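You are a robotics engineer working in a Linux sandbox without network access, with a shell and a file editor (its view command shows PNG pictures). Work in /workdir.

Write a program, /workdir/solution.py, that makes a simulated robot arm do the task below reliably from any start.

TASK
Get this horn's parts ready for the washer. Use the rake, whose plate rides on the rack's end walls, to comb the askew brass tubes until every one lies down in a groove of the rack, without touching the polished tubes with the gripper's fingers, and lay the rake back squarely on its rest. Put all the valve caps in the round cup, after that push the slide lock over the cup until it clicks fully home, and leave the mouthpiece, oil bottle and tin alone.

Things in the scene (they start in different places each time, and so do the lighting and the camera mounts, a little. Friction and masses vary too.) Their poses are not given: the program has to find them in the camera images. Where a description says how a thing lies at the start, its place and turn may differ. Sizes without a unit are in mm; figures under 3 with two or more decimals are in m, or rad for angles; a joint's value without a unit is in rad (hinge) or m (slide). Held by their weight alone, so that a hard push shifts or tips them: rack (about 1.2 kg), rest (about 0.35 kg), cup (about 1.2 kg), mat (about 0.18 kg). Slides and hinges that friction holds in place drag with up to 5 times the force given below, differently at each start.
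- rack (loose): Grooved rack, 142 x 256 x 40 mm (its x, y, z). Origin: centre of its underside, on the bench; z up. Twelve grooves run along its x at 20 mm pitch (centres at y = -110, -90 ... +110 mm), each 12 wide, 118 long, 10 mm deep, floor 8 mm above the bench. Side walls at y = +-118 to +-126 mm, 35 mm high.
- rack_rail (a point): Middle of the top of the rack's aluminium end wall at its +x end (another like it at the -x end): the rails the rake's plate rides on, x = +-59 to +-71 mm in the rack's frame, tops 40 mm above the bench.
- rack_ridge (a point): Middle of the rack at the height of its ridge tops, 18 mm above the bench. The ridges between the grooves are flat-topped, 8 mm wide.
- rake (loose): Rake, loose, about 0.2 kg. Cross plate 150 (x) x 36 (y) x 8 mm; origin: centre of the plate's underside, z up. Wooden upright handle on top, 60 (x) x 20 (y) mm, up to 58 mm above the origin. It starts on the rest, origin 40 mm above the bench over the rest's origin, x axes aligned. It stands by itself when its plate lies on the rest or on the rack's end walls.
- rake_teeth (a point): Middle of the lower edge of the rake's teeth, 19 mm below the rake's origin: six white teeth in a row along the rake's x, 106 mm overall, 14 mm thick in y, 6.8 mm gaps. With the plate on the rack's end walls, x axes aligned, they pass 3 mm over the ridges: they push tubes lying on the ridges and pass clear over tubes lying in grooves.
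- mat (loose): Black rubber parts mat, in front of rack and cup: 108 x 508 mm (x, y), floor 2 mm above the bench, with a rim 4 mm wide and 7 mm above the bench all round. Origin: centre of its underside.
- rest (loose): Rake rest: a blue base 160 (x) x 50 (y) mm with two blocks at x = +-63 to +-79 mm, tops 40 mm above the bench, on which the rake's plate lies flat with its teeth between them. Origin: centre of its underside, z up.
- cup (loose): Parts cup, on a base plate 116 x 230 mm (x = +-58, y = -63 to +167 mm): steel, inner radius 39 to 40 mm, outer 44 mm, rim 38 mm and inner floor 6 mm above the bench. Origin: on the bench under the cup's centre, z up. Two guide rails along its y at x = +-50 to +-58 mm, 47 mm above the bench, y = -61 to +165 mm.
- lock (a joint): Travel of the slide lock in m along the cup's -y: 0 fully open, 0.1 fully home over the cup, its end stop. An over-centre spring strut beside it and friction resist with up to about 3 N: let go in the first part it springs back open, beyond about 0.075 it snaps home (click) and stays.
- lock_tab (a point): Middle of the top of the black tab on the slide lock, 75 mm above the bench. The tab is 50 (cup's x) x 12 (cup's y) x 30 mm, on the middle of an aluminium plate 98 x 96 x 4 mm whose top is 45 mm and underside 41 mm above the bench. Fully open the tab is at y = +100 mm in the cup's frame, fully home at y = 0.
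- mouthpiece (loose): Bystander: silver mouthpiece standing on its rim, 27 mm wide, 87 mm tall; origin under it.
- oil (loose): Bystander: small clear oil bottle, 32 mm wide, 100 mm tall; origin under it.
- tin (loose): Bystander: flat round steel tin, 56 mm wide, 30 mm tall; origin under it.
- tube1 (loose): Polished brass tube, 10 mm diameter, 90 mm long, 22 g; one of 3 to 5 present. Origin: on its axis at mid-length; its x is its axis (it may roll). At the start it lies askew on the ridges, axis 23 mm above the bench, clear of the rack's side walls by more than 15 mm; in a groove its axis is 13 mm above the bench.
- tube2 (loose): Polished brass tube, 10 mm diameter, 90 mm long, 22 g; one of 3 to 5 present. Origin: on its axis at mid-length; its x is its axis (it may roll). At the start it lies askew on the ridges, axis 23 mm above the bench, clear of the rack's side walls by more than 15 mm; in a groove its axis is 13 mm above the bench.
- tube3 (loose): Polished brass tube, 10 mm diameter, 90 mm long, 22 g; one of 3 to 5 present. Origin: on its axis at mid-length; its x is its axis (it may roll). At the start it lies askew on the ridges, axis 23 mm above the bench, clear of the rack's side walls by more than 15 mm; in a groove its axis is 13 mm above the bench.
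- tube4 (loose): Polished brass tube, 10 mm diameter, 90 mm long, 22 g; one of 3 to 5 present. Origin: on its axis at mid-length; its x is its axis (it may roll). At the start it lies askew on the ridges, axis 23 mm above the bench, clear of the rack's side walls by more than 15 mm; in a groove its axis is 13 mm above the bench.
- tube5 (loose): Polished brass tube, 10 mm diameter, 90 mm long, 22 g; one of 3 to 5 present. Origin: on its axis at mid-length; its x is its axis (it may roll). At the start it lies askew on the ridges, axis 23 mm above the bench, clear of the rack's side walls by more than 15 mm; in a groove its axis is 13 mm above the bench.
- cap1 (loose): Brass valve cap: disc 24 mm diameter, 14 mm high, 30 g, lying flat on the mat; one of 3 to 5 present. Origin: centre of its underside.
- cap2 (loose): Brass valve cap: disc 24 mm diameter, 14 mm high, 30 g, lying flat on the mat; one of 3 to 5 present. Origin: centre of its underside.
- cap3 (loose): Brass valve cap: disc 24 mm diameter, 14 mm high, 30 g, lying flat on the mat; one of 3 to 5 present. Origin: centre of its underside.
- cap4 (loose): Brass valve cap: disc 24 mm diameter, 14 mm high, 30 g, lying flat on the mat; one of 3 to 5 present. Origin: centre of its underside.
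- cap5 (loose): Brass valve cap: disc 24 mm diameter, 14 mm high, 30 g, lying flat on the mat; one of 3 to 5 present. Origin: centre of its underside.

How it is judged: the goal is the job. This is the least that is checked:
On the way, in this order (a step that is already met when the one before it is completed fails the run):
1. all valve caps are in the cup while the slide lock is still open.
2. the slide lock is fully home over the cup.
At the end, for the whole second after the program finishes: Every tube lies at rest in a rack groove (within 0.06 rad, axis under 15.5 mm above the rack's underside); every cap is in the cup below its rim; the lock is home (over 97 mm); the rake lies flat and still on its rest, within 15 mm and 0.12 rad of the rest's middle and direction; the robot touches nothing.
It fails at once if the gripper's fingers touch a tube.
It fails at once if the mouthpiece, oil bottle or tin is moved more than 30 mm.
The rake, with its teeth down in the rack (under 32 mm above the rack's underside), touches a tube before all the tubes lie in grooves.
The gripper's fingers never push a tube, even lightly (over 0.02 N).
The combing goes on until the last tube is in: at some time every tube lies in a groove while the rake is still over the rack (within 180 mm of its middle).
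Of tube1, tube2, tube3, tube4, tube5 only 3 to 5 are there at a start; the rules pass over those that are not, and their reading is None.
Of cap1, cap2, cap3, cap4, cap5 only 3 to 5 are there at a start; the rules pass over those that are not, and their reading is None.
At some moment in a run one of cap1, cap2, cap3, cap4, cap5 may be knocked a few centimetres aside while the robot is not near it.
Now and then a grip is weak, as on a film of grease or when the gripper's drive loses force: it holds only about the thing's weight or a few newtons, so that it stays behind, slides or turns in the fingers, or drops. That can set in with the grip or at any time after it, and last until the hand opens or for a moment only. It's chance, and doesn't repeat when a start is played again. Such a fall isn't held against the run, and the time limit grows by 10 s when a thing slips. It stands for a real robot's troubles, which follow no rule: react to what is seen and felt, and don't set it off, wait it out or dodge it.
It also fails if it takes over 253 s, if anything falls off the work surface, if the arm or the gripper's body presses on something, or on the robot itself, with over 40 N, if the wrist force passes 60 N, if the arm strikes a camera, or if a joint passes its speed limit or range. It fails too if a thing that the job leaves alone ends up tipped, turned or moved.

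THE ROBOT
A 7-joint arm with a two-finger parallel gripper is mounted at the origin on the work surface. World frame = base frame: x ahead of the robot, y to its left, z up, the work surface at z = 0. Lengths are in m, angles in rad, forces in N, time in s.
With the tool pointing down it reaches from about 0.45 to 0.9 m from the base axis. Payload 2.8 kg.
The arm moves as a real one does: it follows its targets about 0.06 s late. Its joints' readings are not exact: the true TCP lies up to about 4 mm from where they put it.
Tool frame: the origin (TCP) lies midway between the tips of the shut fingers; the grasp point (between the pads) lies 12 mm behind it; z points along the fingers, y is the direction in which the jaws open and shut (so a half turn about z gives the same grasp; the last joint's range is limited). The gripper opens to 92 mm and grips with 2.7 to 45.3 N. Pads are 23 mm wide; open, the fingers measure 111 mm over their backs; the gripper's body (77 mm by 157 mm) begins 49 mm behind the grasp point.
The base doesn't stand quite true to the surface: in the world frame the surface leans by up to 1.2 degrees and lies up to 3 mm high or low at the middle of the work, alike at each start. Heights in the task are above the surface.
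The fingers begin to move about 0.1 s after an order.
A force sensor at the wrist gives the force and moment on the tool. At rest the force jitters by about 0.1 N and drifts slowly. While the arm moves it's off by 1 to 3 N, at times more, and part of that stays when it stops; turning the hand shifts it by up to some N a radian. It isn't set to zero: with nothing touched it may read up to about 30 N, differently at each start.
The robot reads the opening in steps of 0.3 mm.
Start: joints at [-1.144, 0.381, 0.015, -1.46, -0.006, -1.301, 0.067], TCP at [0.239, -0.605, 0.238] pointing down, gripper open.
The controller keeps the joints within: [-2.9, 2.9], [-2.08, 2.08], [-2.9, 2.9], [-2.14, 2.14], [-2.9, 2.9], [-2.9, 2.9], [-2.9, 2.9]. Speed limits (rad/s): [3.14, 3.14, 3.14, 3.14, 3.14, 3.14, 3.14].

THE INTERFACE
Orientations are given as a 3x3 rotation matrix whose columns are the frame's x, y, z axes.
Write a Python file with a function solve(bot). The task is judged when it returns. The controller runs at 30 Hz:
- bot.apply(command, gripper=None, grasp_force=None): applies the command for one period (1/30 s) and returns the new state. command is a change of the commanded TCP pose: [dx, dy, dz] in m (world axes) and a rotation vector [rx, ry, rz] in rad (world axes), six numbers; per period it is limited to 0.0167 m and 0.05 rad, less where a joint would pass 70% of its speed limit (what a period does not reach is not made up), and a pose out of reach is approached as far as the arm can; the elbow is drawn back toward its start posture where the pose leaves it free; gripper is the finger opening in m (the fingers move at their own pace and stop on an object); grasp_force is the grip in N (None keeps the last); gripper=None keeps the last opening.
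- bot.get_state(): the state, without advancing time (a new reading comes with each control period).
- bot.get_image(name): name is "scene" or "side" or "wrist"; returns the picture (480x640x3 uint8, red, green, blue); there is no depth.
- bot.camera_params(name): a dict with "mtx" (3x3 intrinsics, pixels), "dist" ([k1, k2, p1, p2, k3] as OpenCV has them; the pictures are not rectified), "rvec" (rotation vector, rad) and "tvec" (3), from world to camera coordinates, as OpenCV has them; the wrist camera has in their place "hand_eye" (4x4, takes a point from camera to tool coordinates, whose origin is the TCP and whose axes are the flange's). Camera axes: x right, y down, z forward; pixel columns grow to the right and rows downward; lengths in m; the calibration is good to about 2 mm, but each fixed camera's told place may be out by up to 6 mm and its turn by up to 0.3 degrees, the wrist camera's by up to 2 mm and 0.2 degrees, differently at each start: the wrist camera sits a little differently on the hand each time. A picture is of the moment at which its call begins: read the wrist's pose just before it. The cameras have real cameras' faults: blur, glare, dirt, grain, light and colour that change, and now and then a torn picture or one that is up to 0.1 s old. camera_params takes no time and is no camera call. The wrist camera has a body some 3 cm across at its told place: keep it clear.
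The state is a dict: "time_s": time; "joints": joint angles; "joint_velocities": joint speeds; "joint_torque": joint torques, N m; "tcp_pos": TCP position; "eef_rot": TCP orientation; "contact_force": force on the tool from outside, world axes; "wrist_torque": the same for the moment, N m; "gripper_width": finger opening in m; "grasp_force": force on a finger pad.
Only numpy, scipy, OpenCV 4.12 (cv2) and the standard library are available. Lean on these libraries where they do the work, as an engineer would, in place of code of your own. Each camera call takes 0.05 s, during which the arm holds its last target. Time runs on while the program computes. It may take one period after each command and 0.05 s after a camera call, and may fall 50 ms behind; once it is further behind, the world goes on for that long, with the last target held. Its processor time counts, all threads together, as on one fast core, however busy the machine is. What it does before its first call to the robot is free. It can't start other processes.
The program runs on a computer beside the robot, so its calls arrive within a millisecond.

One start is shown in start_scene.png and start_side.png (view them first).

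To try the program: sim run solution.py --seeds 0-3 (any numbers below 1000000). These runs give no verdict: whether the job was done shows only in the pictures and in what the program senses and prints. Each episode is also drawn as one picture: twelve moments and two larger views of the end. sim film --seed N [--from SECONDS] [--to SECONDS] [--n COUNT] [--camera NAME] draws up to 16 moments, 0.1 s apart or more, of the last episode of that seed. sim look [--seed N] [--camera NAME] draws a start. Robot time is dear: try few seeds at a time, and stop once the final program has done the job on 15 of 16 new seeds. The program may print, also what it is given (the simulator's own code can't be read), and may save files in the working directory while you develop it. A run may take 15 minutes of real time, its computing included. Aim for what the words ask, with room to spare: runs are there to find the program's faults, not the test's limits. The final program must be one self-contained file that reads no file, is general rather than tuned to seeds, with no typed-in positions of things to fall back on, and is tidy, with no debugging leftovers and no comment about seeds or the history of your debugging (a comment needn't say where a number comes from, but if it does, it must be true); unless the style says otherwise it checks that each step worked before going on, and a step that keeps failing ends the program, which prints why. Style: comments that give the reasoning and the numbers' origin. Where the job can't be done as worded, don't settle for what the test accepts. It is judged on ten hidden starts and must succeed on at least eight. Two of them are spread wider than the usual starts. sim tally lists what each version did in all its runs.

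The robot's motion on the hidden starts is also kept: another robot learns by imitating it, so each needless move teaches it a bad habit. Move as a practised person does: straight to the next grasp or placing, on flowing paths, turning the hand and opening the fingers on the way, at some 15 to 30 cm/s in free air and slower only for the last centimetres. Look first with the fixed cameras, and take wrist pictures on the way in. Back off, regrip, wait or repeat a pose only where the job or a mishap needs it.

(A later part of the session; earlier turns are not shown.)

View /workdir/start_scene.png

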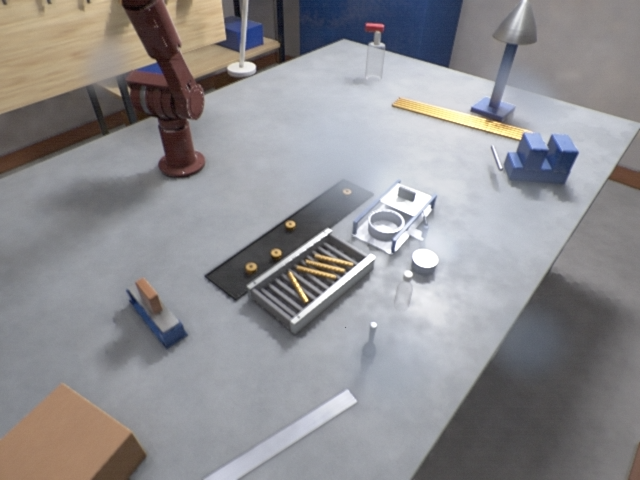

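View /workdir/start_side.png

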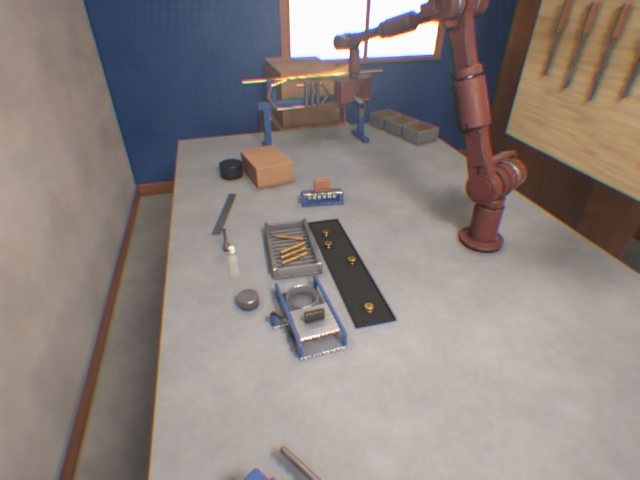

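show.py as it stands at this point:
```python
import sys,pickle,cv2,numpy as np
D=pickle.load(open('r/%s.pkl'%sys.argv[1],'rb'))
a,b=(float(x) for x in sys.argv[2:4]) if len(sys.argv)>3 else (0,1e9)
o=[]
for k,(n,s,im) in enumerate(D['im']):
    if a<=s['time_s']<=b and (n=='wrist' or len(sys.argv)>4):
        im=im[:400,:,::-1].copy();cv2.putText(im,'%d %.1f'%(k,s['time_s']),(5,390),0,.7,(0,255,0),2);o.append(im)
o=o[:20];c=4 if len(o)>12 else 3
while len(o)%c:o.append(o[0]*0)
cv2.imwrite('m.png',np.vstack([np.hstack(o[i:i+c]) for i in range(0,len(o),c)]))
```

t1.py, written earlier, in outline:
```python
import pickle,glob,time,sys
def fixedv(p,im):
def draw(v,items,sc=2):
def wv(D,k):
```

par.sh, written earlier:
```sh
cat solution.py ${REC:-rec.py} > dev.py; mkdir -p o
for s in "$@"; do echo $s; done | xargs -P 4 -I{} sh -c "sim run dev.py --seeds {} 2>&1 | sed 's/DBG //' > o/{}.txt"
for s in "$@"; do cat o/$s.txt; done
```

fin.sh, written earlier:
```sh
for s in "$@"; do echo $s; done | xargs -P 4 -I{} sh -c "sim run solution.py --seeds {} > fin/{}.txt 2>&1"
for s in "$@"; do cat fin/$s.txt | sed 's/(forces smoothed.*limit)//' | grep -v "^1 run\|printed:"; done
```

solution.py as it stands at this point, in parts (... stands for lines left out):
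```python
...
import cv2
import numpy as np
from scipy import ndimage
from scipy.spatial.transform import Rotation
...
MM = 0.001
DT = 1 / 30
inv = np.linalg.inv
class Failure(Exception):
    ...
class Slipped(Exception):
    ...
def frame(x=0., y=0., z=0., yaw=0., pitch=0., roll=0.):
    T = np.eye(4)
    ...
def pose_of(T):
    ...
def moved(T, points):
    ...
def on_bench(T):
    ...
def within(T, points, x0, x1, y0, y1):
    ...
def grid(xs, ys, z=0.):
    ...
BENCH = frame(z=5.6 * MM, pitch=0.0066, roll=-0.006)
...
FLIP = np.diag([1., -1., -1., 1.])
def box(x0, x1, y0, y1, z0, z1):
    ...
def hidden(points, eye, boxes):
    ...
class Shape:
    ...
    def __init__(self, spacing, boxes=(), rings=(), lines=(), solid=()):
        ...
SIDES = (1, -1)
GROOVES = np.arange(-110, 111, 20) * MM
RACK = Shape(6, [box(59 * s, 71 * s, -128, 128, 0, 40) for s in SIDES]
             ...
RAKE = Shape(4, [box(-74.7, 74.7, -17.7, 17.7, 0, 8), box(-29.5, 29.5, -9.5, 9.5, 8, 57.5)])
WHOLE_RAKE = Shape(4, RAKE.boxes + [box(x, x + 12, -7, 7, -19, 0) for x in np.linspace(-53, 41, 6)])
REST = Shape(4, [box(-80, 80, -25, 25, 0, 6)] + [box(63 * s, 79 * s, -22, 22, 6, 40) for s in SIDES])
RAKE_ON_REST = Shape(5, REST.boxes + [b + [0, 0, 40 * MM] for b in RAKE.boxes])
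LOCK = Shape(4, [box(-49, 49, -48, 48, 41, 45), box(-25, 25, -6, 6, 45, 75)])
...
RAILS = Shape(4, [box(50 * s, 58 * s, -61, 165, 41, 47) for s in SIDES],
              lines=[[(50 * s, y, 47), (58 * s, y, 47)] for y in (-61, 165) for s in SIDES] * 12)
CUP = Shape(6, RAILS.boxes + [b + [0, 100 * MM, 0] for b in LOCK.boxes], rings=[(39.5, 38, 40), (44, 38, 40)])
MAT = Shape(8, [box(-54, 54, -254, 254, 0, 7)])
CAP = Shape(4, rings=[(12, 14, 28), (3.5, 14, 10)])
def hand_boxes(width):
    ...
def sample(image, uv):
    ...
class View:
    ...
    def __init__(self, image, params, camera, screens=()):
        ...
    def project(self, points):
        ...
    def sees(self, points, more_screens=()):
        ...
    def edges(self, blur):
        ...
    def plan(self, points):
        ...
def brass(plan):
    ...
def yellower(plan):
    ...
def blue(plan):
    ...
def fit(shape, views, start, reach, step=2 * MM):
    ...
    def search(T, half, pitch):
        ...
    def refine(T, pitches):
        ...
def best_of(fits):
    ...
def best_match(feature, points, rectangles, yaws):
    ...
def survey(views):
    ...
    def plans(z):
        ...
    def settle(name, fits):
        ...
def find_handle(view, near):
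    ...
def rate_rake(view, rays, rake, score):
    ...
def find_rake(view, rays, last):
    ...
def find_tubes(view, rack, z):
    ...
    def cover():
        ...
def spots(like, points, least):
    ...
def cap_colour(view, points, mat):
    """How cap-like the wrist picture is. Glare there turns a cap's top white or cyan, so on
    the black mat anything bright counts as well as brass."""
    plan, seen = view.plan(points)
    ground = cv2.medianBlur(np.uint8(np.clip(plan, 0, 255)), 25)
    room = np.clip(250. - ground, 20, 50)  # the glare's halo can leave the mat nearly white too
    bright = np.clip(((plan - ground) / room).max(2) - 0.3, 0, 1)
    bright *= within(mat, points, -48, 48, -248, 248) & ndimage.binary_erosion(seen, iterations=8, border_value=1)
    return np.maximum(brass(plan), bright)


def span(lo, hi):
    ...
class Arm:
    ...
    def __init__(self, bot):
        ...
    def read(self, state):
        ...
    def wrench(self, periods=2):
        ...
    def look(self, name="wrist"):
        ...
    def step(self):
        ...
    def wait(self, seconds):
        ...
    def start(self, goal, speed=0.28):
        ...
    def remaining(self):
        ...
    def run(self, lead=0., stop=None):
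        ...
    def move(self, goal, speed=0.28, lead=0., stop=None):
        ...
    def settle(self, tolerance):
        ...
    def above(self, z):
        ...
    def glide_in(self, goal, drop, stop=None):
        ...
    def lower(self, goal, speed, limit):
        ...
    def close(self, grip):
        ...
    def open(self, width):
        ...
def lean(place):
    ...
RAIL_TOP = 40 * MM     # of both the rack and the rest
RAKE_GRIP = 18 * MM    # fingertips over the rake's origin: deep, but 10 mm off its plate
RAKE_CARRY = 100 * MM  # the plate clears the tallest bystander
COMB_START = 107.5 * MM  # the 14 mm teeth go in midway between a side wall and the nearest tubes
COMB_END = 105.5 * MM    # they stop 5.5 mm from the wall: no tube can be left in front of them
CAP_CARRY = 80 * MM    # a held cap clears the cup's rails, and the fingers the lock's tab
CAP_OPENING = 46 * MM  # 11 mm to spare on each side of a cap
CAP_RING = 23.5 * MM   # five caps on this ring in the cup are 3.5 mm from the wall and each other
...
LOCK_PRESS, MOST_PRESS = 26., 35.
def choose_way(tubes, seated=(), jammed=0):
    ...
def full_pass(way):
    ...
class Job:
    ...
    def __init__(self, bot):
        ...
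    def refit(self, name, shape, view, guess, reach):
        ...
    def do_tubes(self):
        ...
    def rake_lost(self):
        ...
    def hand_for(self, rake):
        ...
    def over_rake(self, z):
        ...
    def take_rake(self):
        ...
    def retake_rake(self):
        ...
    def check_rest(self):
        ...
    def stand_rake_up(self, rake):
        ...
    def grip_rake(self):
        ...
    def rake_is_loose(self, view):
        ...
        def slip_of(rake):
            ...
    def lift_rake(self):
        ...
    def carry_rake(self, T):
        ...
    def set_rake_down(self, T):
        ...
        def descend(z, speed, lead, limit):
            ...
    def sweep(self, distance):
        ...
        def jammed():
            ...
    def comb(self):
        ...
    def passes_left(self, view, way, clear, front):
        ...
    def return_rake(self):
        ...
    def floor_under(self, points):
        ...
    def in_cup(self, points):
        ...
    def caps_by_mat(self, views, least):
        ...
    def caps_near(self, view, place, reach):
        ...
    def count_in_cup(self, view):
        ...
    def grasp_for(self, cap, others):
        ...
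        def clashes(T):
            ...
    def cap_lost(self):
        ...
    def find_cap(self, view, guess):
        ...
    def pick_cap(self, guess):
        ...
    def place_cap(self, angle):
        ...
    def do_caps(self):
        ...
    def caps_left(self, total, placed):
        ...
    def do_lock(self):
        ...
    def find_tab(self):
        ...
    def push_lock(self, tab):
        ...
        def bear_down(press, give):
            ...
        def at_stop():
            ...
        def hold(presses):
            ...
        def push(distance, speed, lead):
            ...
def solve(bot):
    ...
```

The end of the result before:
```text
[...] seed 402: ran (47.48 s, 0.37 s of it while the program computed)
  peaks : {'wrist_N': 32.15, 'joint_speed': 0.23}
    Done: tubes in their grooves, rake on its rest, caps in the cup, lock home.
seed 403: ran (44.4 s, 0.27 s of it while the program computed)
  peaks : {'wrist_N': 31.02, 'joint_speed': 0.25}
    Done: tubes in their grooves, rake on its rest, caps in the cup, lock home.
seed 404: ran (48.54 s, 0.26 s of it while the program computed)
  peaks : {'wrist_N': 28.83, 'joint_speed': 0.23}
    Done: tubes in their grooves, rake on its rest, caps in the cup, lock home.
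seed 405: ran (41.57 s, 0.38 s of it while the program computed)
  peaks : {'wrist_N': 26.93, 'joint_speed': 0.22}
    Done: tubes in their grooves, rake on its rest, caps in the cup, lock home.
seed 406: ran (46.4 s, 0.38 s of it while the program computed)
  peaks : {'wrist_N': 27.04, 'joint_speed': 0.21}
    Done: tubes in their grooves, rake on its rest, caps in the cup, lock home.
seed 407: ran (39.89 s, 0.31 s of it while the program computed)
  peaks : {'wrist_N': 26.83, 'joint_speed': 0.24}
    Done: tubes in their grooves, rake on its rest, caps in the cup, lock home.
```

```bash
cd /workdir && cat rec.py dbg.py > rec2.py; REC=rec2.py sh par.sh 400 | sed 's/array//g; s/np.[A-Za-z0-9]*_*//g' | grep -v "'cup'\|place_cap\|close err" | cut -c1-150; K=$(grep -o 'key [0-9]*' o/400.txt | cut -c5-); cp r/$K.pkl keep/s400.pkl; python3 show.py $K 2 42; sed -n '/def grip_rake/,/def carry_rake/p' solution.py
```

View /workdir/m.png

```text
seed 400: ran (37.13 s, 0.68 s of it while the program computed)
  peaks (forces smoothed over 0.04 s; joint_speed as a share of its limit): {'wrist_N': 27.46, 'joint_speed': 0.22}
  printed:
    refit t=2.4 ('rake', ([-4.7, -6. , -1.4,  8.4]))
    rake_is_loose t=4.2 (False, ([-0.6, -0.8,  0. ]))
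    rake_is_loose t=5.6 (False, ([-1.1, -1.8,  0. ]))
    refit t=5.6 ('rack', ([ 0.5, -1.3, -1.4,  5.1]))
    set_rake_down t=6.9 (, ([ 0.1, -0. , 38.9]))
    sweep t=10.9 True
    rake_is_loose t=11.6 (False, ([-1.7, -1.7,  0. ]))
    refit t=11.6 ('rack', ([ 0.8, -0.3, -1. ,  0. ]))
    rake_is_loose t=13.8 (False, ([-1.2, -2.1,  0. ]))
    set_rake_down t=14.9 (, ([ 0.2,  0.2, 39.9]))
    push_lock t=35.2 (100.0, ([-3.3, 14.1, 44.4, -1.1, -1.3, -1.3]))
    Done: tubes in their grooves, rake on its rest, caps in the cup, lock home.
    key 3941164
seed 400 drawn, picture: /workdir/pics/film_108_400.png
1 run
    def grip_rake(self):
        """Shut the hand on the handle of the rake at self.rake."""
        arm = self.arm
        if arm.lower(self.over_rake(RAKE_GRIP), 0.13, 7):
            raise Slipped("the fingers met something on the way down")
        arm.close(40)
        if self.rake_lost() or arm.width > 25 * MM:
            raise Slipped("the fingers didn't shut on the handle")
        x, _, z, _, pitch, _ = pose_of(inv(arm.hand) @ self.rake)
        self.gripped = frame(x, 0, z, 0, pitch)  # the flat pads centre and square it
        # Height and pitch are better known from the grip than from a picture. What the
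        # camera makes of them now is the mark against which any slip will show.
        rake, _ = fit(RAKE, [arm.look()], arm.hand @ self.gripped, (0.006, 0.003, 0.006, 0, 0.03), 1.5 * MM)
        self.first_seen = inv(arm.hand) @ rake
        x, y = (inv(self.gripped) @ self.first_seen)[:2, 3]
        self.gripped = self.held = self.gripped @ frame(x, y)

    def rake_is_loose(self, view):
        """Measure the rake in the hand. True if it has slid or turned, or the grip has gone weak.

        Rake and rack are then seen by the same camera, so its mounting error cancels."""
        hand = self.arm.hand
        if self.rake_lost():
            raise Slipped("it has left the fingers")

        def slip_of(rake):
            # The grip and the first picture each have their errors: only what both show counts.
            slips = [pose_of(inv(hand @ mark) @ rake) for mark in (self.gripped, self.first_seen)]
            x, _, z, _, pitch, _ = np.median([*slips, np.zeros(6)], axis=0)
            shifted = abs(x) > 5 * MM or abs(z) > 6 * MM or abs(pitch) > 0.07  # beyond the fit's scatter
            return frame(x, 0, z, 0, pitch * shifted), shifted

        # Between flat pads it can only slide in x and z, and pitch.
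        rake, score = fit(RAKE, [view], hand @ self.first_seen, (0.006, 0, 0.006, 0, 0.04), 1.5 * MM)
        if score < 0.38 or slip_of(rake)[1]:
            starts = [hand @ frame(z=-z * MM, pitch=pitch) @ self.first_seen
                      for z in (0, 12, 24, 36) for pitch in (-0.4, -0.2, 0, 0.2, 0.4)]
            rake, score = best_of([(rake, score + 0.03)]  # a new place must be clearly better
                                  + [fit(RAKE, [view], T, (0.012, 0, 0.006, 0, 0.1), 3 * MM) for T in starts])
        view.screens.append((rake, RAKE.boxes))
        slip, shifted = slip_of(rake)
        self.held = self.gripped @ slip
        return shifted or self.arm.squeeze < 5  # the rake weighs 2 N

    def lift_rake(self):
        """Lift the rake, and check by a picture, which is returned, that it has come along."""
        arm = self.arm
        support = arm.hand @ self.held
        if arm.move(arm.above(arm.goal[2] + RAKE_CARRY - support[2, 3]), 0.2, lead=0.1, stop=self.rake_lost):
            self.rake = support
            raise Slipped("it stayed behind")
        view = arm.look()
        if self.rake_is_loose(view):
            self.set_rake_down(frame(z=support[2, 3] - RAIL_TOP) @ on_bench(support))
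            raise Slipped("it is loose in the fingers")
        return view

    def carry_rake(self, T):
```

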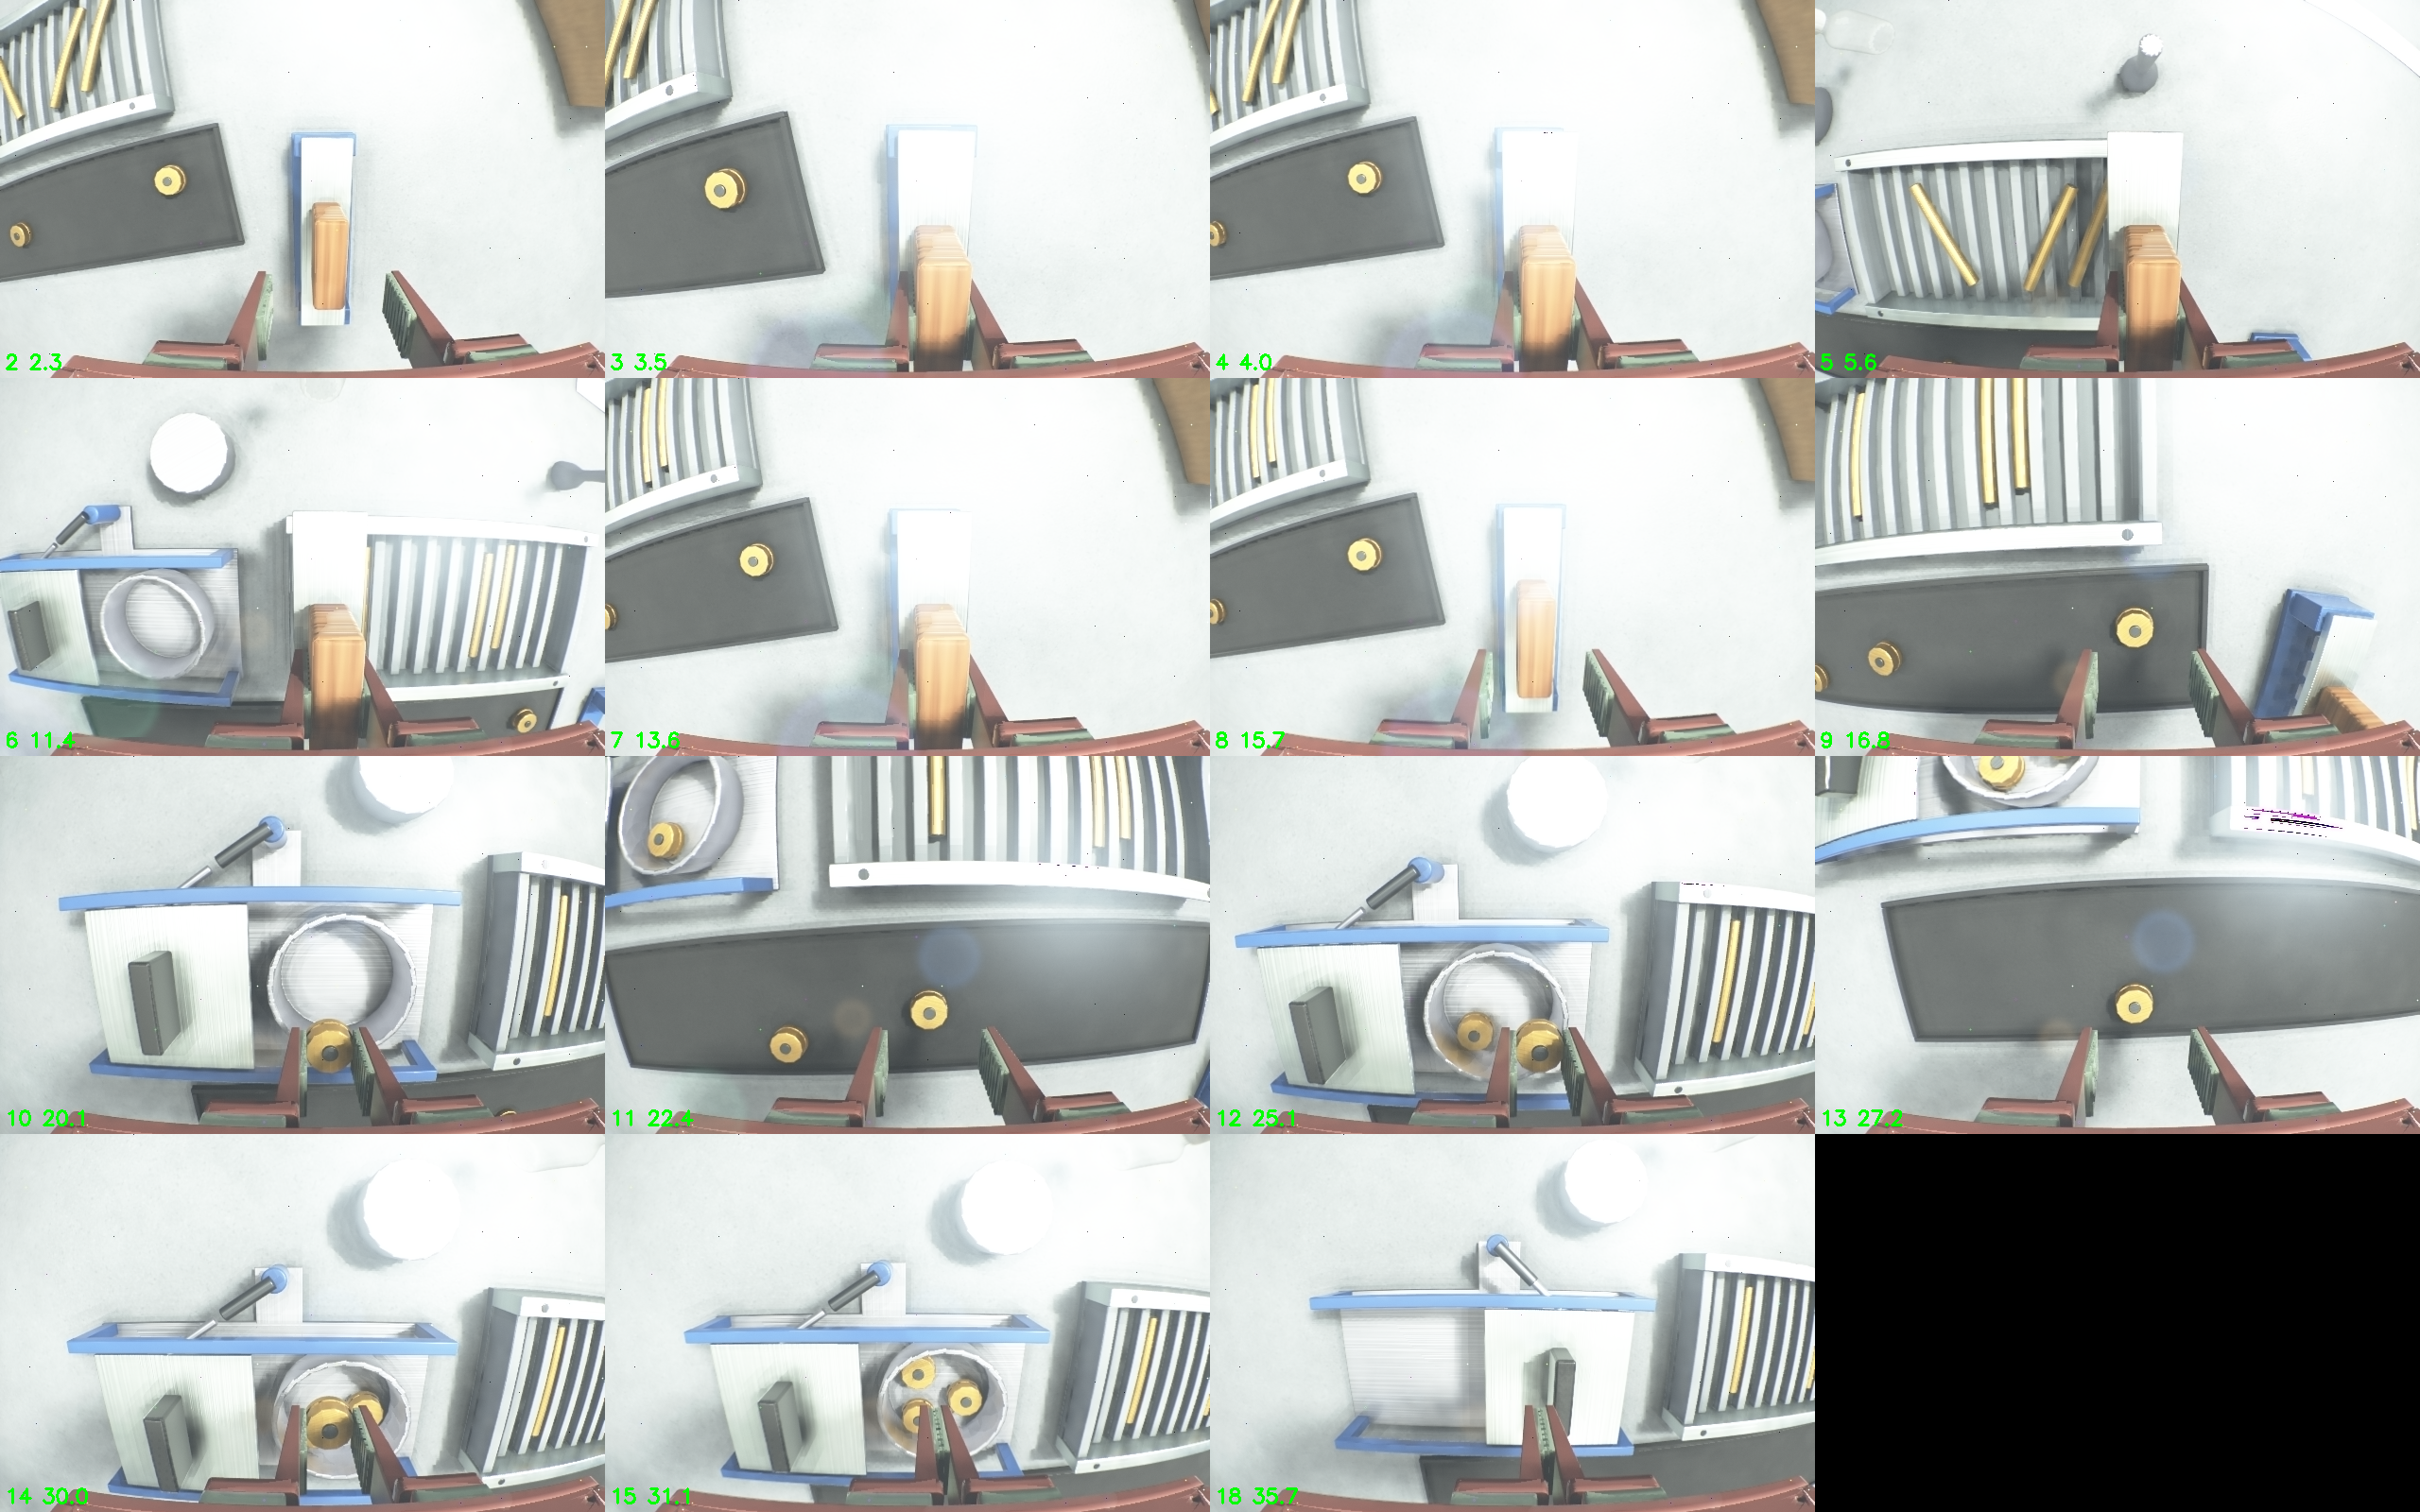

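```bash
cd /workdir && ls pics/*_400.png; cat > t23.py <<'E'
from t1 import *
def study(f):
    D=pickle.load(open(f,'rb'));I=D['im'];first=None;out=[]
    for i,x in enumerate(I):
        if x[0]!='wrist':continue
        if not .018<x[1]['gripper_width']<.0215: first=None;continue
        v=wv(D,i);h=v.hand
        if first is None:
            p=pose_of(h);g=inv(h)@frame(p[0],p[1],.04,p[3]);g=frame(0,0,g[2,3],0,pose_of(g)[4])
            T,s=fit(RAKE,[v],h@g,(.006,.003,.006,0,.03),.0015);first=inv(h)@T;g=g@frame(*(inv(g)@first)[:2,3]);continue
        st=best_of([fit(RAKE,[v],h@m,(.0015,0,.002,0,.02),.001) for m in (g,first)])
        near=fit(RAKE,[v],h@first,(.006,0,.006,0,.04),.0015)
        far=best_of([fit(RAKE,[v],h@frame(z=-z*MM,pitch=p)@first,(.012,0,.006,0,.1),.003) for z in (0,12,24,36) for p in (-.4,-.2,0,.2,.4)])
        def sl(T):return np.median([pose_of(inv(h@m)@T) for m in (g,first)]+[np.zeros(6)],axis=0)[[0,2,4]]*1e3
        b=best_of([near,far]);d=sl(b[0]);sh=abs(d[0])>5 or abs(d[1])>6 or abs(d[2])>70
        out.append((f,i,st[1],b[1]-st[1],d,sh,sl(st[0])))
    return out
R=[]
for f in glob.glob('r/*.pkl')+['keep/s102.pkl','keep/s108.pkl','keep/s200.pkl']:
    try:R+=study(f)
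    except Exception as e:print(f,e)
print(len(R),'still-score percentiles',np.percentile([r[2] for r in R],[0,5,50])*100)
for r in sorted(R,key=lambda r:-r[3]):
    if r[5] or r[3]>.02 or '3941164' in r[0]:print(r[0],r[1],'still %.2f gain %.3f'%(r[2],r[3]),r[4],r[5],r[6])
E
python3 t23.py
```

```text
pics/film_100_400.png
pics/film_108_400.png
94 still-score percentiles [17.3 26.2 46.9]
r/3967816.pkl 6 still 0.35 gain 0.192 [ -1.4 -29.1   0. ] True [-2.  -5.2 -7.7]
r/4241398.pkl 5 still 0.33 gain 0.121 [ -0.6 -14.9   7.8] True [-0.7 -4.  57.7]
r/3967816.pkl 12 still 0.19 gain 0.066 [  -2.6   12.5 -187. ] True [ -0.8  -4.6 -20.7]
r/4124230.pkl 6 still 0.29 gain 0.064 [-15.8  13.4 252.8] True [-0.3  0.   0. ]
r/4124230.pkl 5 still 0.25 gain 0.053 [-14.1  16.6 247. ] True [-0.2  0.   0. ]
r/4124230.pkl 4 still 0.21 gain 0.041 [-36.6   3.3 278.8] True [0.  1.2 0. ]
r/3989704.pkl 6 still 0.17 gain 0.035 [ 4.1  7.1 21.6] True [ 0.2  3.9 65.4]
r/3941164.pkl 4 still 0.27 gain 0.034 [-18.5   7.6 255.7] True [-0.4  0.   0. ]
r/3961724.pkl 5 still 0.32 gain 0.030 [ 0.  15.  -4.3] True [ 0.  -0.1  0. ]
r/3961724.pkl 6 still 0.30 gain 0.029 [   9.9   16.2 -424.5] True [ 0.3 -0.6  0. ]
r/3941164.pkl 7 still 0.28 gain 0.029 [-20.2   5.5 238.4] True [-1.2 -0.2  0. ]
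r/3917281.pkl 4 still 0.35 gain 0.027 [-12.4  13.5 193.6] True [-0.1  0.  -2.9]
r/3768722.pkl 6 still 0.50 gain 0.024 [  2.2  -9.  -20.2] True [ 2.  -5.2 39.9]
r/3989704.pkl 5 still 0.28 gain 0.023 [-19.6  13.1 223.9] True [0.3 3.2 9.6]
r/3917281.pkl 5 still 0.36 gain 0.019 [ 0.1 13.5  0. ] True [ 0.2  0.2 -5.8]
r/3941164.pkl 6 still 0.35 gain 0.007 [-12.8   4.4 249.9] True [-1.7  0.  20.2]
r/3989704.pkl 4 still 0.20 gain 0.007 [0.  6.7 7.8] True [-0.1  3.4 -4.8]
r/3941164.pkl 5 still 0.40 gain -0.002 [-1.1 -0.3 11.5] False [-1.1 -0.6  0. ]
r/4157750.pkl 12 still 0.52 gain -0.006 [-0.5 -6.5  4.3] True [-0.4 -5.2  0. ]
```

```bash
cd /workdir && python3 - <<'E'
s=open('solution.py').read()
a=s.index("            rake, score = best_of([(rake, score + 0.03)]");b=s.index("        view.screens.append((rake, RAKE.boxes))")
s=s[:a]+'''            fits = [fit(RAKE, [view], T, (0.012, 0, 0.006, 0, 0.1), 3 * MM) for T in starts]
            # It can't slide upward, and a new place must be clearly better.
            fits = [(T, new) for T, new in fits if new > score + 0.06 and slip_of(T)[0][2, 3] < 4 * MM]
            rake, score = best_of([(rake, score), *fits])
        if score < 0.3:  # the picture is burnt out; a slip will be felt when the rake is set down
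            rake = hand @ self.held
'''+s[b:]
open('solution.py','w').write(s)
E
cat > t24.py <<'E'
from t1 import *
import types
n=0;P=[]
for f in glob.glob('r/*.pkl')+['keep/s102.pkl','keep/s108.pkl','keep/s200.pkl']:
    D=pickle.load(open(f,'rb'));I=D['im'];J=None;last=None
    for i,x in enumerate(I):
        if x[0]!='wrist':continue
        v=wv(D,i);h=v.hand;p=pose_of(h)
        if not .018<v.w<.0215:
            if J is not None and .043<v.w<.048 and p[1]<-.2:
                T=frame(p[0],p[1],0,p[3]);a,s=fit(RAKE,[v],T@frame(z=.04),(.014,.014,.008,.1));P.append((s,f,pose_of(inv(T)@a)[:4]*1e3,fit(RAKE_ON_REST,[v],T,(.008,.008,.004,.04))[1]))
            J=None;continue
        if J is None:
            J=Job.__new__(Job);g=inv(h)@frame(p[0],p[1],.04,p[3]);g=frame(0,0,g[2,3],0,pose_of(g)[4])
            T,s=fit(RAKE,[v],h@g,(.006,.003,.006,0,.03),.0015);J.first_seen=inv(h)@T;J.gripped=J.held=g@frame(*(inv(g)@J.first_seen)[:2,3]);continue
        J.arm=types.SimpleNamespace(hand=h,width=v.w,squeeze=40);n+=1
        r=J.rake_is_loose(v);d=pose_of(inv(J.gripped)@J.held)[[0,2,4]]*1e3
        if r or d[1]>1.5:print(f,i,r,d)
print(n,'pictures')
for r in sorted(P,key=lambda r:r[0])[:8]:print('%.2f'%r[0],r[1],r[2],'%.2f'%r[3])
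E
python3 t24.py; sed -n '/def return_rake/,/# ---/p' solution.py
```

```text
r/3768722.pkl 6 True [ 2.  -7.4 23.1]
r/3961724.pkl 5 False [0.  5.7 0. ]
r/3961724.pkl 6 True [  0.4   6.  -14.4]
r/4241398.pkl 5 True [-0.7 -9.6 72.2]
r/4157750.pkl 12 True [-0.5 -6.5  4.3]
r/3967816.pkl 6 True [ -1.4 -29.1   0. ]
r/3917281.pkl 4 True [0.  9.1 1.4]
r/3917281.pkl 5 True [0.1 8.1 0. ]
94 pictures
0.43 r/3941164.pkl [ 1.7 -0.5 39.4  0. ] 0.31
0.49 keep/s200.pkl [-0.   0.8 36.2  1.9] 0.38
0.50 r/3760125.pkl [-0.5  0.5 36.8  3.8] 0.40
0.51 r/3989704.pkl [-2.7  0.  42.   3.8] 0.43
0.52 r/4173940.pkl [ 0.   0.  36.  -3.8] 0.41
0.55 r/4241398.pkl [ 0.9  0.  39.   0. ] 0.45
0.56 r/3961496.pkl [ 1.3 -0.9 38.  -3.8] 0.44
0.56 r/4125357.pkl [ 0.   1.3 38.6  3.8] 0.50
    def return_rake(self):
        """Lay the rake on its rest, and check by a picture on the way up that it lies square."""
        arm = self.arm
        self.rake_is_loose(self.carry_rake(self.rest))  # if it is, it is put down as it now hangs
        flat = self.set_rake_down(self.rest)
        arm.open(CAP_OPENING)
        arm.move(arm.above(arm.goal[2] + 62 * MM), lead=0.15)  # until the fingers clear the handle
        rake, score = fit(RAKE, [arm.look()], self.rest @ frame(z=RAIL_TOP), (0.014, 0.014, 0.008, 0.1))
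        x, y, _, yaw, _, _ = pose_of(inv(self.rest) @ rake)
        if not flat or score < 0.25 or np.hypot(x, y) > 8 * MM or abs(yaw) > 0.06:
            raise Slipped("it doesn't lie squarely on its rest")

    # ------------------------------------------------------------ the caps
```

```bash
cd /workdir && python3 - <<'E'
s=open('solution.py').read()
def rep(a,b):
    global s
    assert s.count(a)==1,a
    s=s.replace(a,b)
rep('''            shifted = abs(x) > 5 * MM or abs(z) > 6 * MM or abs(pitch) > 0.07  # beyond the fit's scatter
            return frame(x, 0, z, 0, pitch * shifted), shifted
''','''            shifted = abs(x) > 5 * MM or z < -6 * MM or abs(pitch) > 0.07  # beyond the fit's scatter
            return frame(x, 0, min(z, 0), 0, pitch * shifted), shifted
''')
rep("# Between flat pads it can only slide in x and z, and pitch.","# Hanging between flat pads it can only pitch, and slide along x or down.")
rep('''            # It can't slide upward, and a new place must be clearly better.
            fits = [(T, new) for T, new in fits if new > score + 0.06 and slip_of(T)[0][2, 3] < 4 * MM]
''','''            # A new place must fit clearly better, and be no higher.
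            highest = (hand @ self.gripped)[2, 3] + 4 * MM
            fits = [(T, new) for T, new in fits if new > score + 0.06 and T[2, 3] < highest]
''')
open('solution.py','w').write(s)
E
python3 t24.py | head -6; awk 'length>116{print FNR": "length}' solution.py; md5sum solution.py; sh fin.sh 500 501 502 503 504 505 506 507 | grep -v drawn
```

```text
r/3768722.pkl 6 True [ 2.  -7.4 23.1]
r/4241398.pkl 5 True [-0.7 -9.6 72.2]
r/4157750.pkl 12 True [-0.5 -6.5  4.3]
r/3967816.pkl 6 True [ -1.4 -29.1   0. ]
94 pictures
0.43 r/3941164.pkl [ 1.7 -0.5 39.4  0. ] 0.31
c4e340aa3ad4f8a30f3d6b5e1d5ebd4d  solution.py
seed 500: ran (43.57 s, 0.25 s of it while the program computed)
  peaks : {'wrist_N': 27.14, 'joint_speed': 0.22}
    Done: tubes in their grooves, rake on its rest, caps in the cup, lock home.
seed 501: ran (41.42 s, 0.27 s of it while the program computed)
  peaks : {'wrist_N': 26.9, 'joint_speed': 0.23}
    Done: tubes in their grooves, rake on its rest, caps in the cup, lock home.
seed 502: ran (47.99 s, 0.31 s of it while the program computed)
  peaks : {'wrist_N': 26.71, 'joint_speed': 0.23}
    Done: tubes in their grooves, rake on its rest, caps in the cup, lock home.
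seed 503: ran (45.43 s, 0.28 s of it while the program computed)
  peaks : {'wrist_N': 26.78, 'joint_speed': 0.24}
    Done: tubes in their grooves, rake on its rest, caps in the cup, lock home.
seed 504: ran (38.48 s, 0.26 s of it while the program computed)
  peaks : {'wrist_N': 27.74, 'joint_speed': 0.24}
    Done: tubes in their grooves, rake on its rest, caps in the cup, lock home.
seed 505: ran (41.53 s, 0.25 s of it while the program computed)
  peaks : {'wrist_N': 27.31, 'joint_speed': 0.22}
    Done: tubes in their grooves, rake on its rest, caps in the cup, lock home.
seed 506: ran (48.08 s, 0.29 s of it while the program computed)
  peaks : {'wrist_N': 26.71, 'joint_speed': 0.23}
    Done: tubes in their grooves, rake on its rest, caps in the cup, lock home.
seed 507: ran (49.48 s, 0.29 s of it while the program computed)
  peaks : {'wrist_N': 27.04, 'joint_speed': 0.23}
    No cap to grip where one was expected; the last check will look for it.
    No cap to grip where one was expected; the last check will look for it.
    No cap to grip where one was expected; the last check will look for it.
    No cap to grip where one was expected; the last check will look for it.
    Done: tubes in their grooves, rake on its rest, caps in the cup, lock home.
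```

```bash
cd /workdir && sim film --seed 507 --from 18 --to 46 --n 16 --camera wrist | tee /tmp/f.txt; cp $(grep -o '/work.*png' /tmp/f.txt) m0.png; sim film --seed 507 --from 18 --to 49 --n 16 --camera scene | tee /tmp/f.txt; cp $(grep -o '/work.*png' /tmp/f.txt) m1.png; python3 -c "
import cv2,numpy as np;cv2.imwrite('m.png',np.hstack([cv2.imread('m0.png'),cv2.imread('m1.png')]))"
```

View /workdir/m.png

```text
picture: /workdir/pics/part_40_507.png
picture: /workdir/pics/part_41_507.png
```

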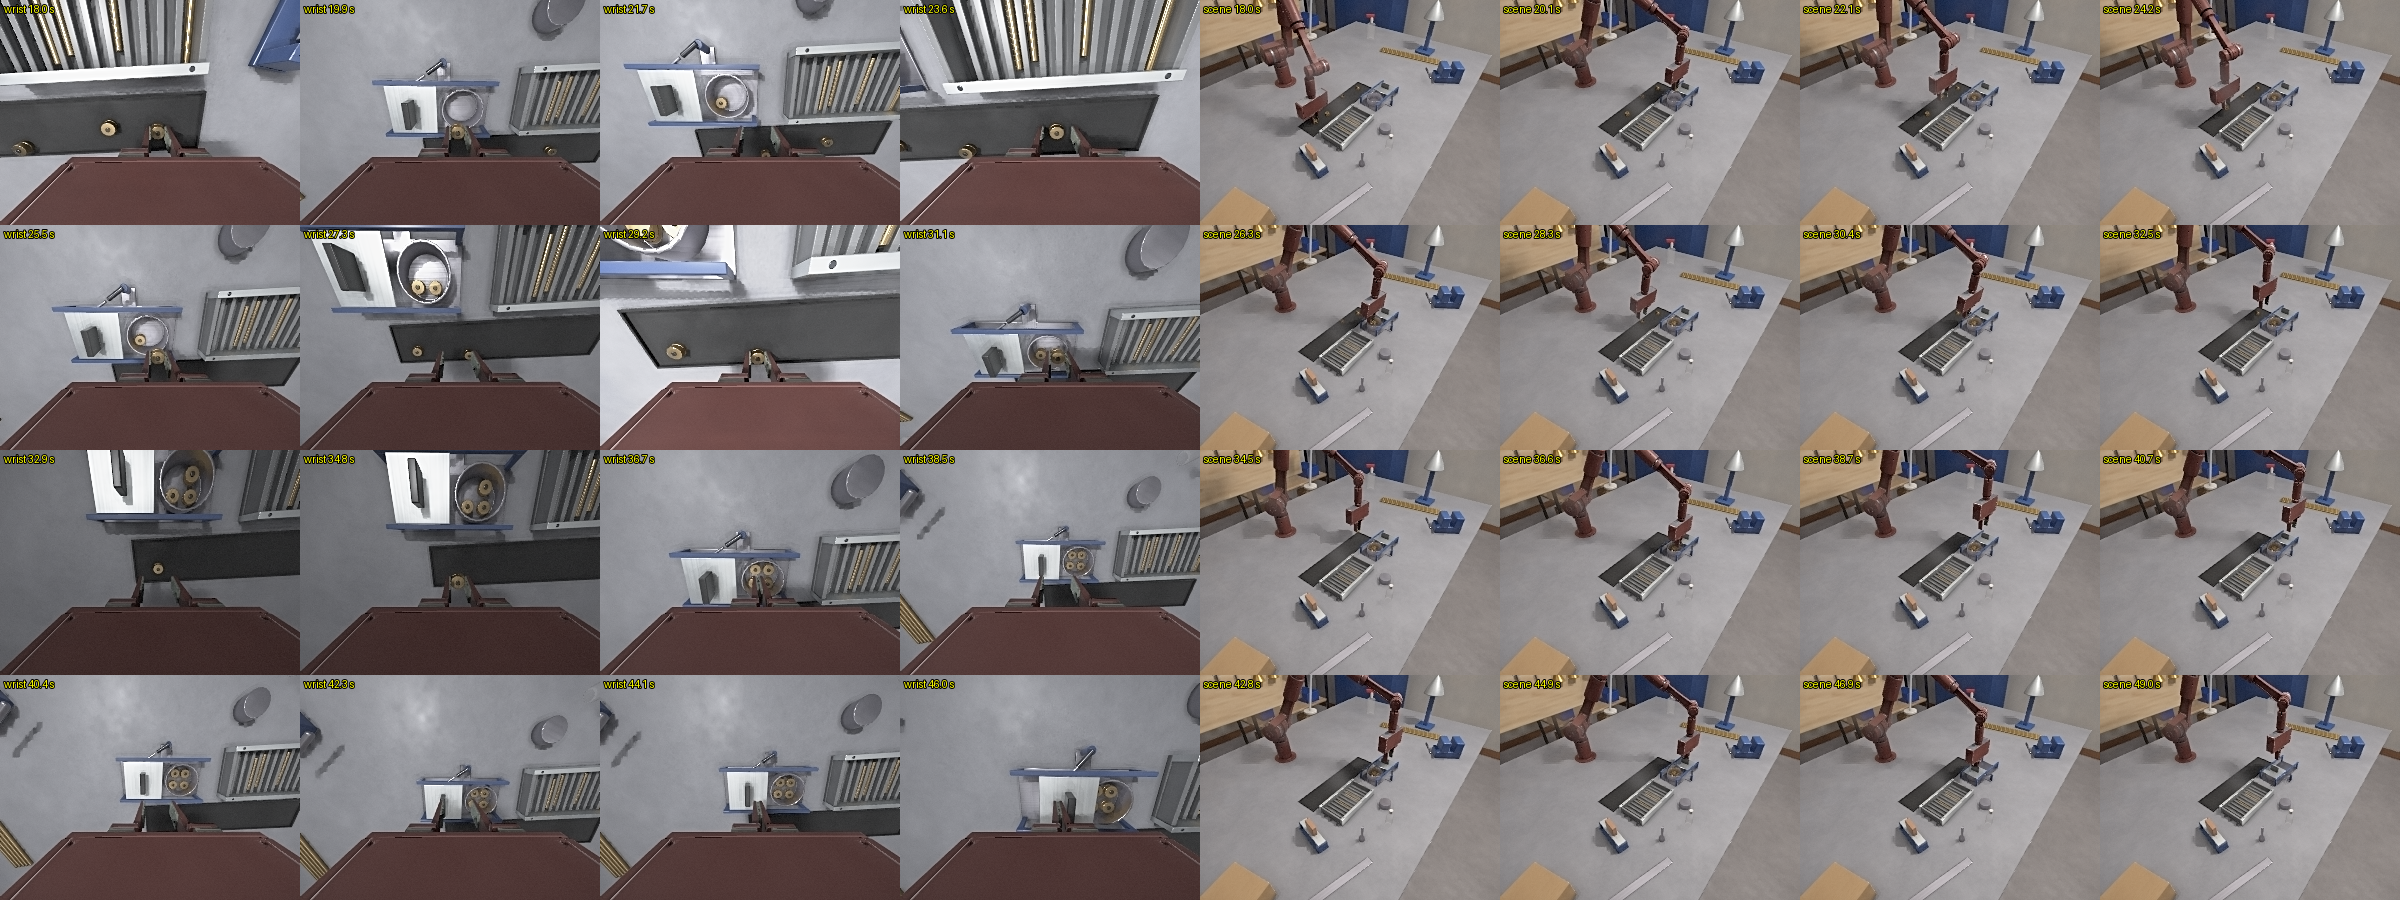

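```bash
cd /workdir && REC=rec4.py sh par.sh 507 | sed 's/array//g' | cut -c1-220; K=$(grep -o 'key [0-9]*' o/507.txt | cut -c5-); cp r/$K.pkl keep/s507.pkl; python3 show.py $K 35 40
```

View /workdir/m.png

```text
seed 507: ran (49.03 s, 0.35 s of it while the program computed)
  peaks (forces smoothed over 0.04 s; joint_speed as a share of its limit): {'wrist_N': 27.06, 'joint_speed': 0.23}
  printed:
    fixed 0.52 [([-131.5, -335.3,   10. ]), ([-126.2, -252.9,   10. ]), ([-156.6,  -68.3,   10. ]), ([-154.8,   42. ,   10. ])]
    wrist [([34.4, 67.9, 54. ]), ([ 0.5, 66.1, 54. ])]
    No cap to grip where one was expected; the last check will look for it.
    No cap to grip where one was expected; the last check will look for it.
    wrist [([ 38.6, 102.2,  54. ]), ([34.2, 71.9, 54. ])]
    No cap to grip where one was expected; the last check will look for it.
    No cap to grip where one was expected; the last check will look for it.
    wrist []
    fixed 0.52 []
    Done: tubes in their grooves, rake on its rest, caps in the cup, lock home.
    key 4273134
seed 507 drawn, picture: /workdir/pics/film_117_507.png
1 run
```

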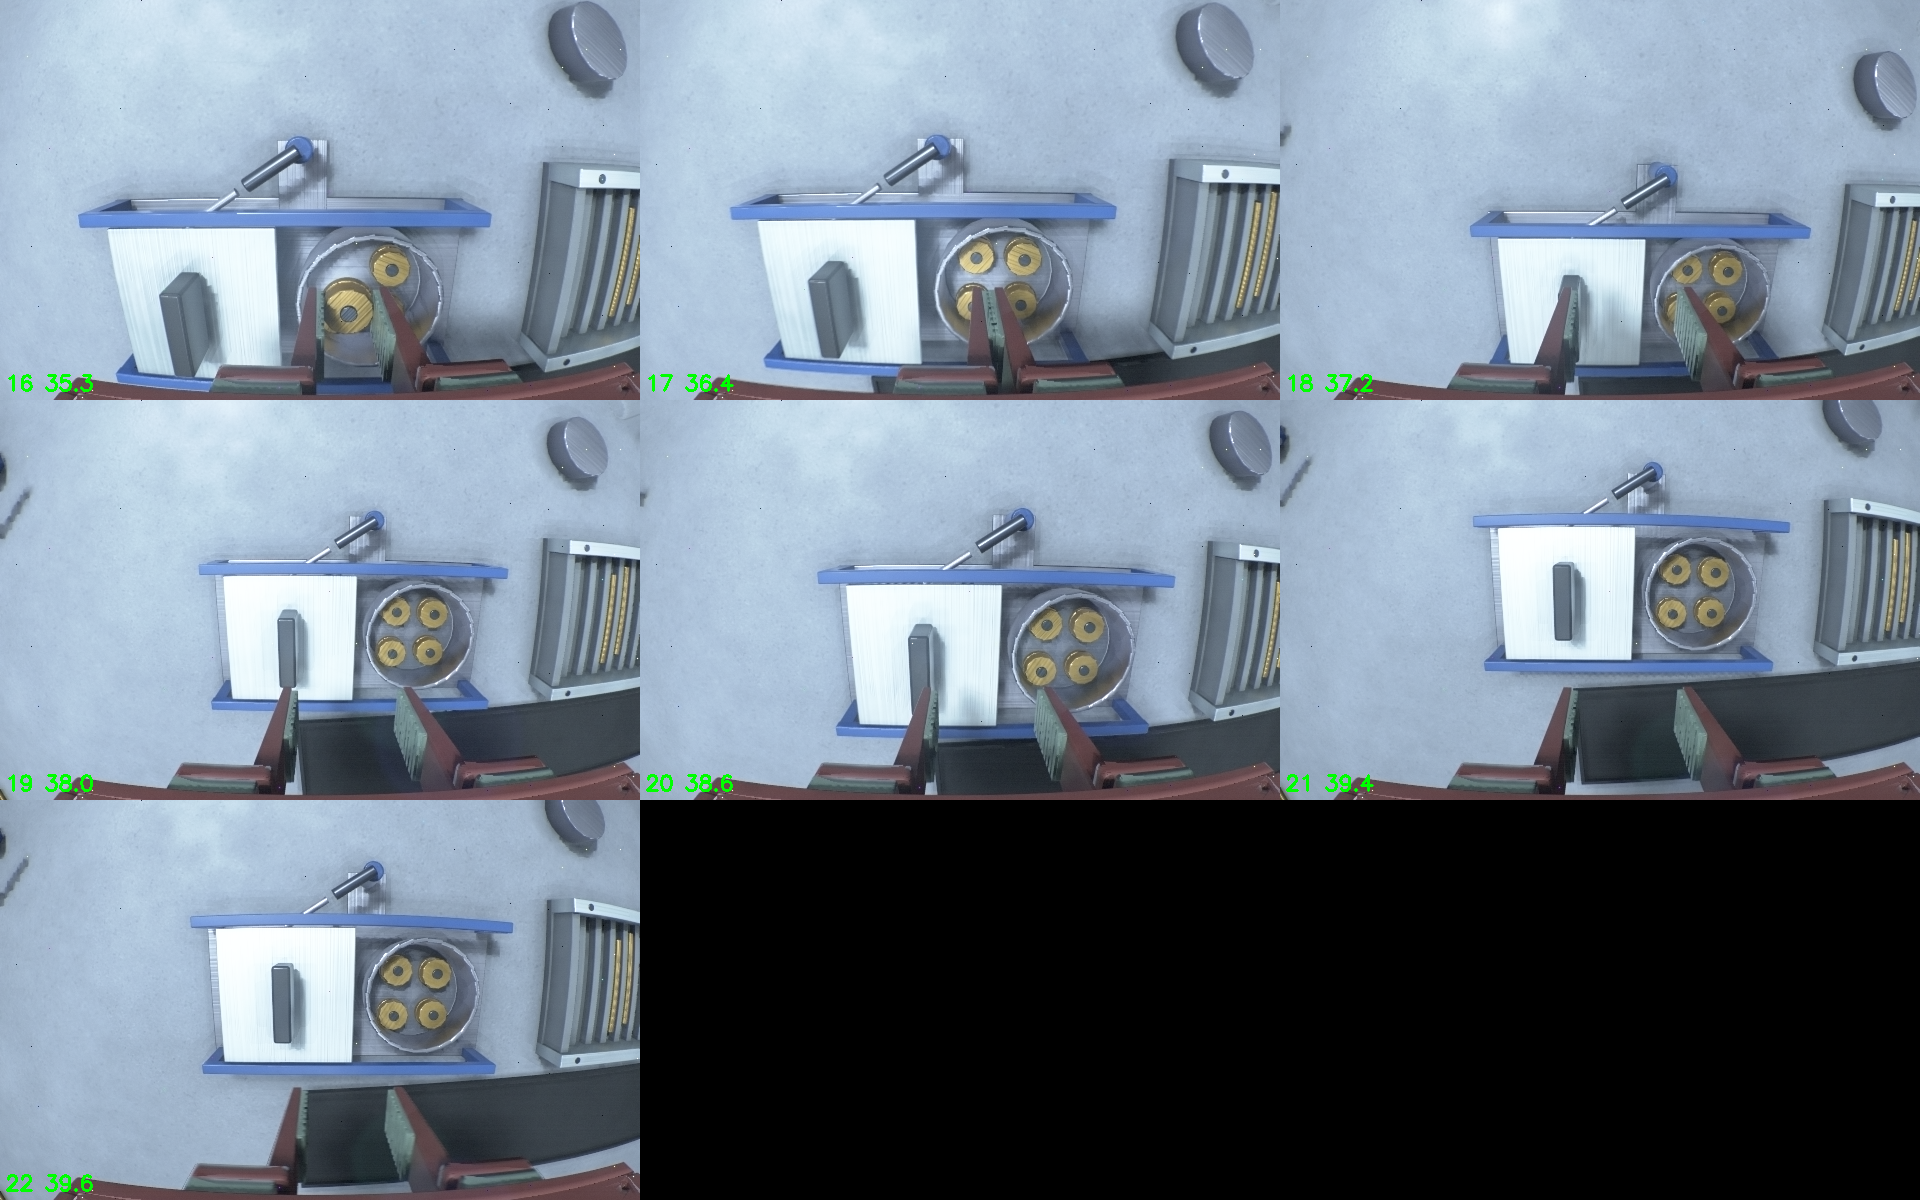

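```bash
cd /workdir && cp solution.py keep/sol_v500.py && python3 - <<'E'
s=open('solution.py').read()
a='''    return np.maximum(brass(plan), bright)
'''
assert s.count(a)==1
s=s.replace(a,'''    # Under blue light the white balance would turn burnt-out metal yellow.
    burnt = sample(view.image, view.project(points))[..., 2] > 225
    return np.maximum(brass(plan) * ~burnt, bright)
''')
open('solution.py','w').write(s)
E
cat > t25.py <<'E'
from t1 import *
old={};exec(open('keep/sol_v500.py').read(),old)
n=m=0
for f in glob.glob('r/*.pkl'):
    D=pickle.load(open(f,'rb'));I=D['im']
    if len(I)<14:continue
    mat,cup,rest,rack,_=survey([wv(D,0),wv(D,1)])
    for i,x in enumerate(I):
        if x[0]!='wrist' or i<6:continue
        v=wv(D,i);h=v.hand[:3,3];res=[]
        atcup=np.linalg.norm((h-cup[:3,3])[:2])<.09 and (v.w<.015 or v.w>.03) and h[2]<.1 and i<len(I)-1
        atmat=within(mat,h,-55,55,-255,255) and .043<v.w<.048
        if not(atcup or atmat):continue
        c=on_bench(fit(CUP,[v],cup,(.016,.016,.004,.04))[0]) if atcup else cup
        sh=frame(*(c-cup)[:3,3])
        for C in (old['Job'],Job):
            J=C.__new__(C);J.mat,J.cup,J.rest,J.rack=sh@mat,c,rest,sh@rack
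            res.append(len(J.caps_near(wv(D,i),c[:3,3] if atcup else h,110 if atcup else 90)))
        n+=atcup;m+=atmat
        if res[0]!=res[1] or (atcup and res[1]):print(f,i,'cup' if atcup else 'mat',res)
print(n,'cup views',m,'mat views')
E
python3 t25.py
```

```text
r/4273134.pkl 17 cup [2, 0]
20 cup views 50 mat views
```

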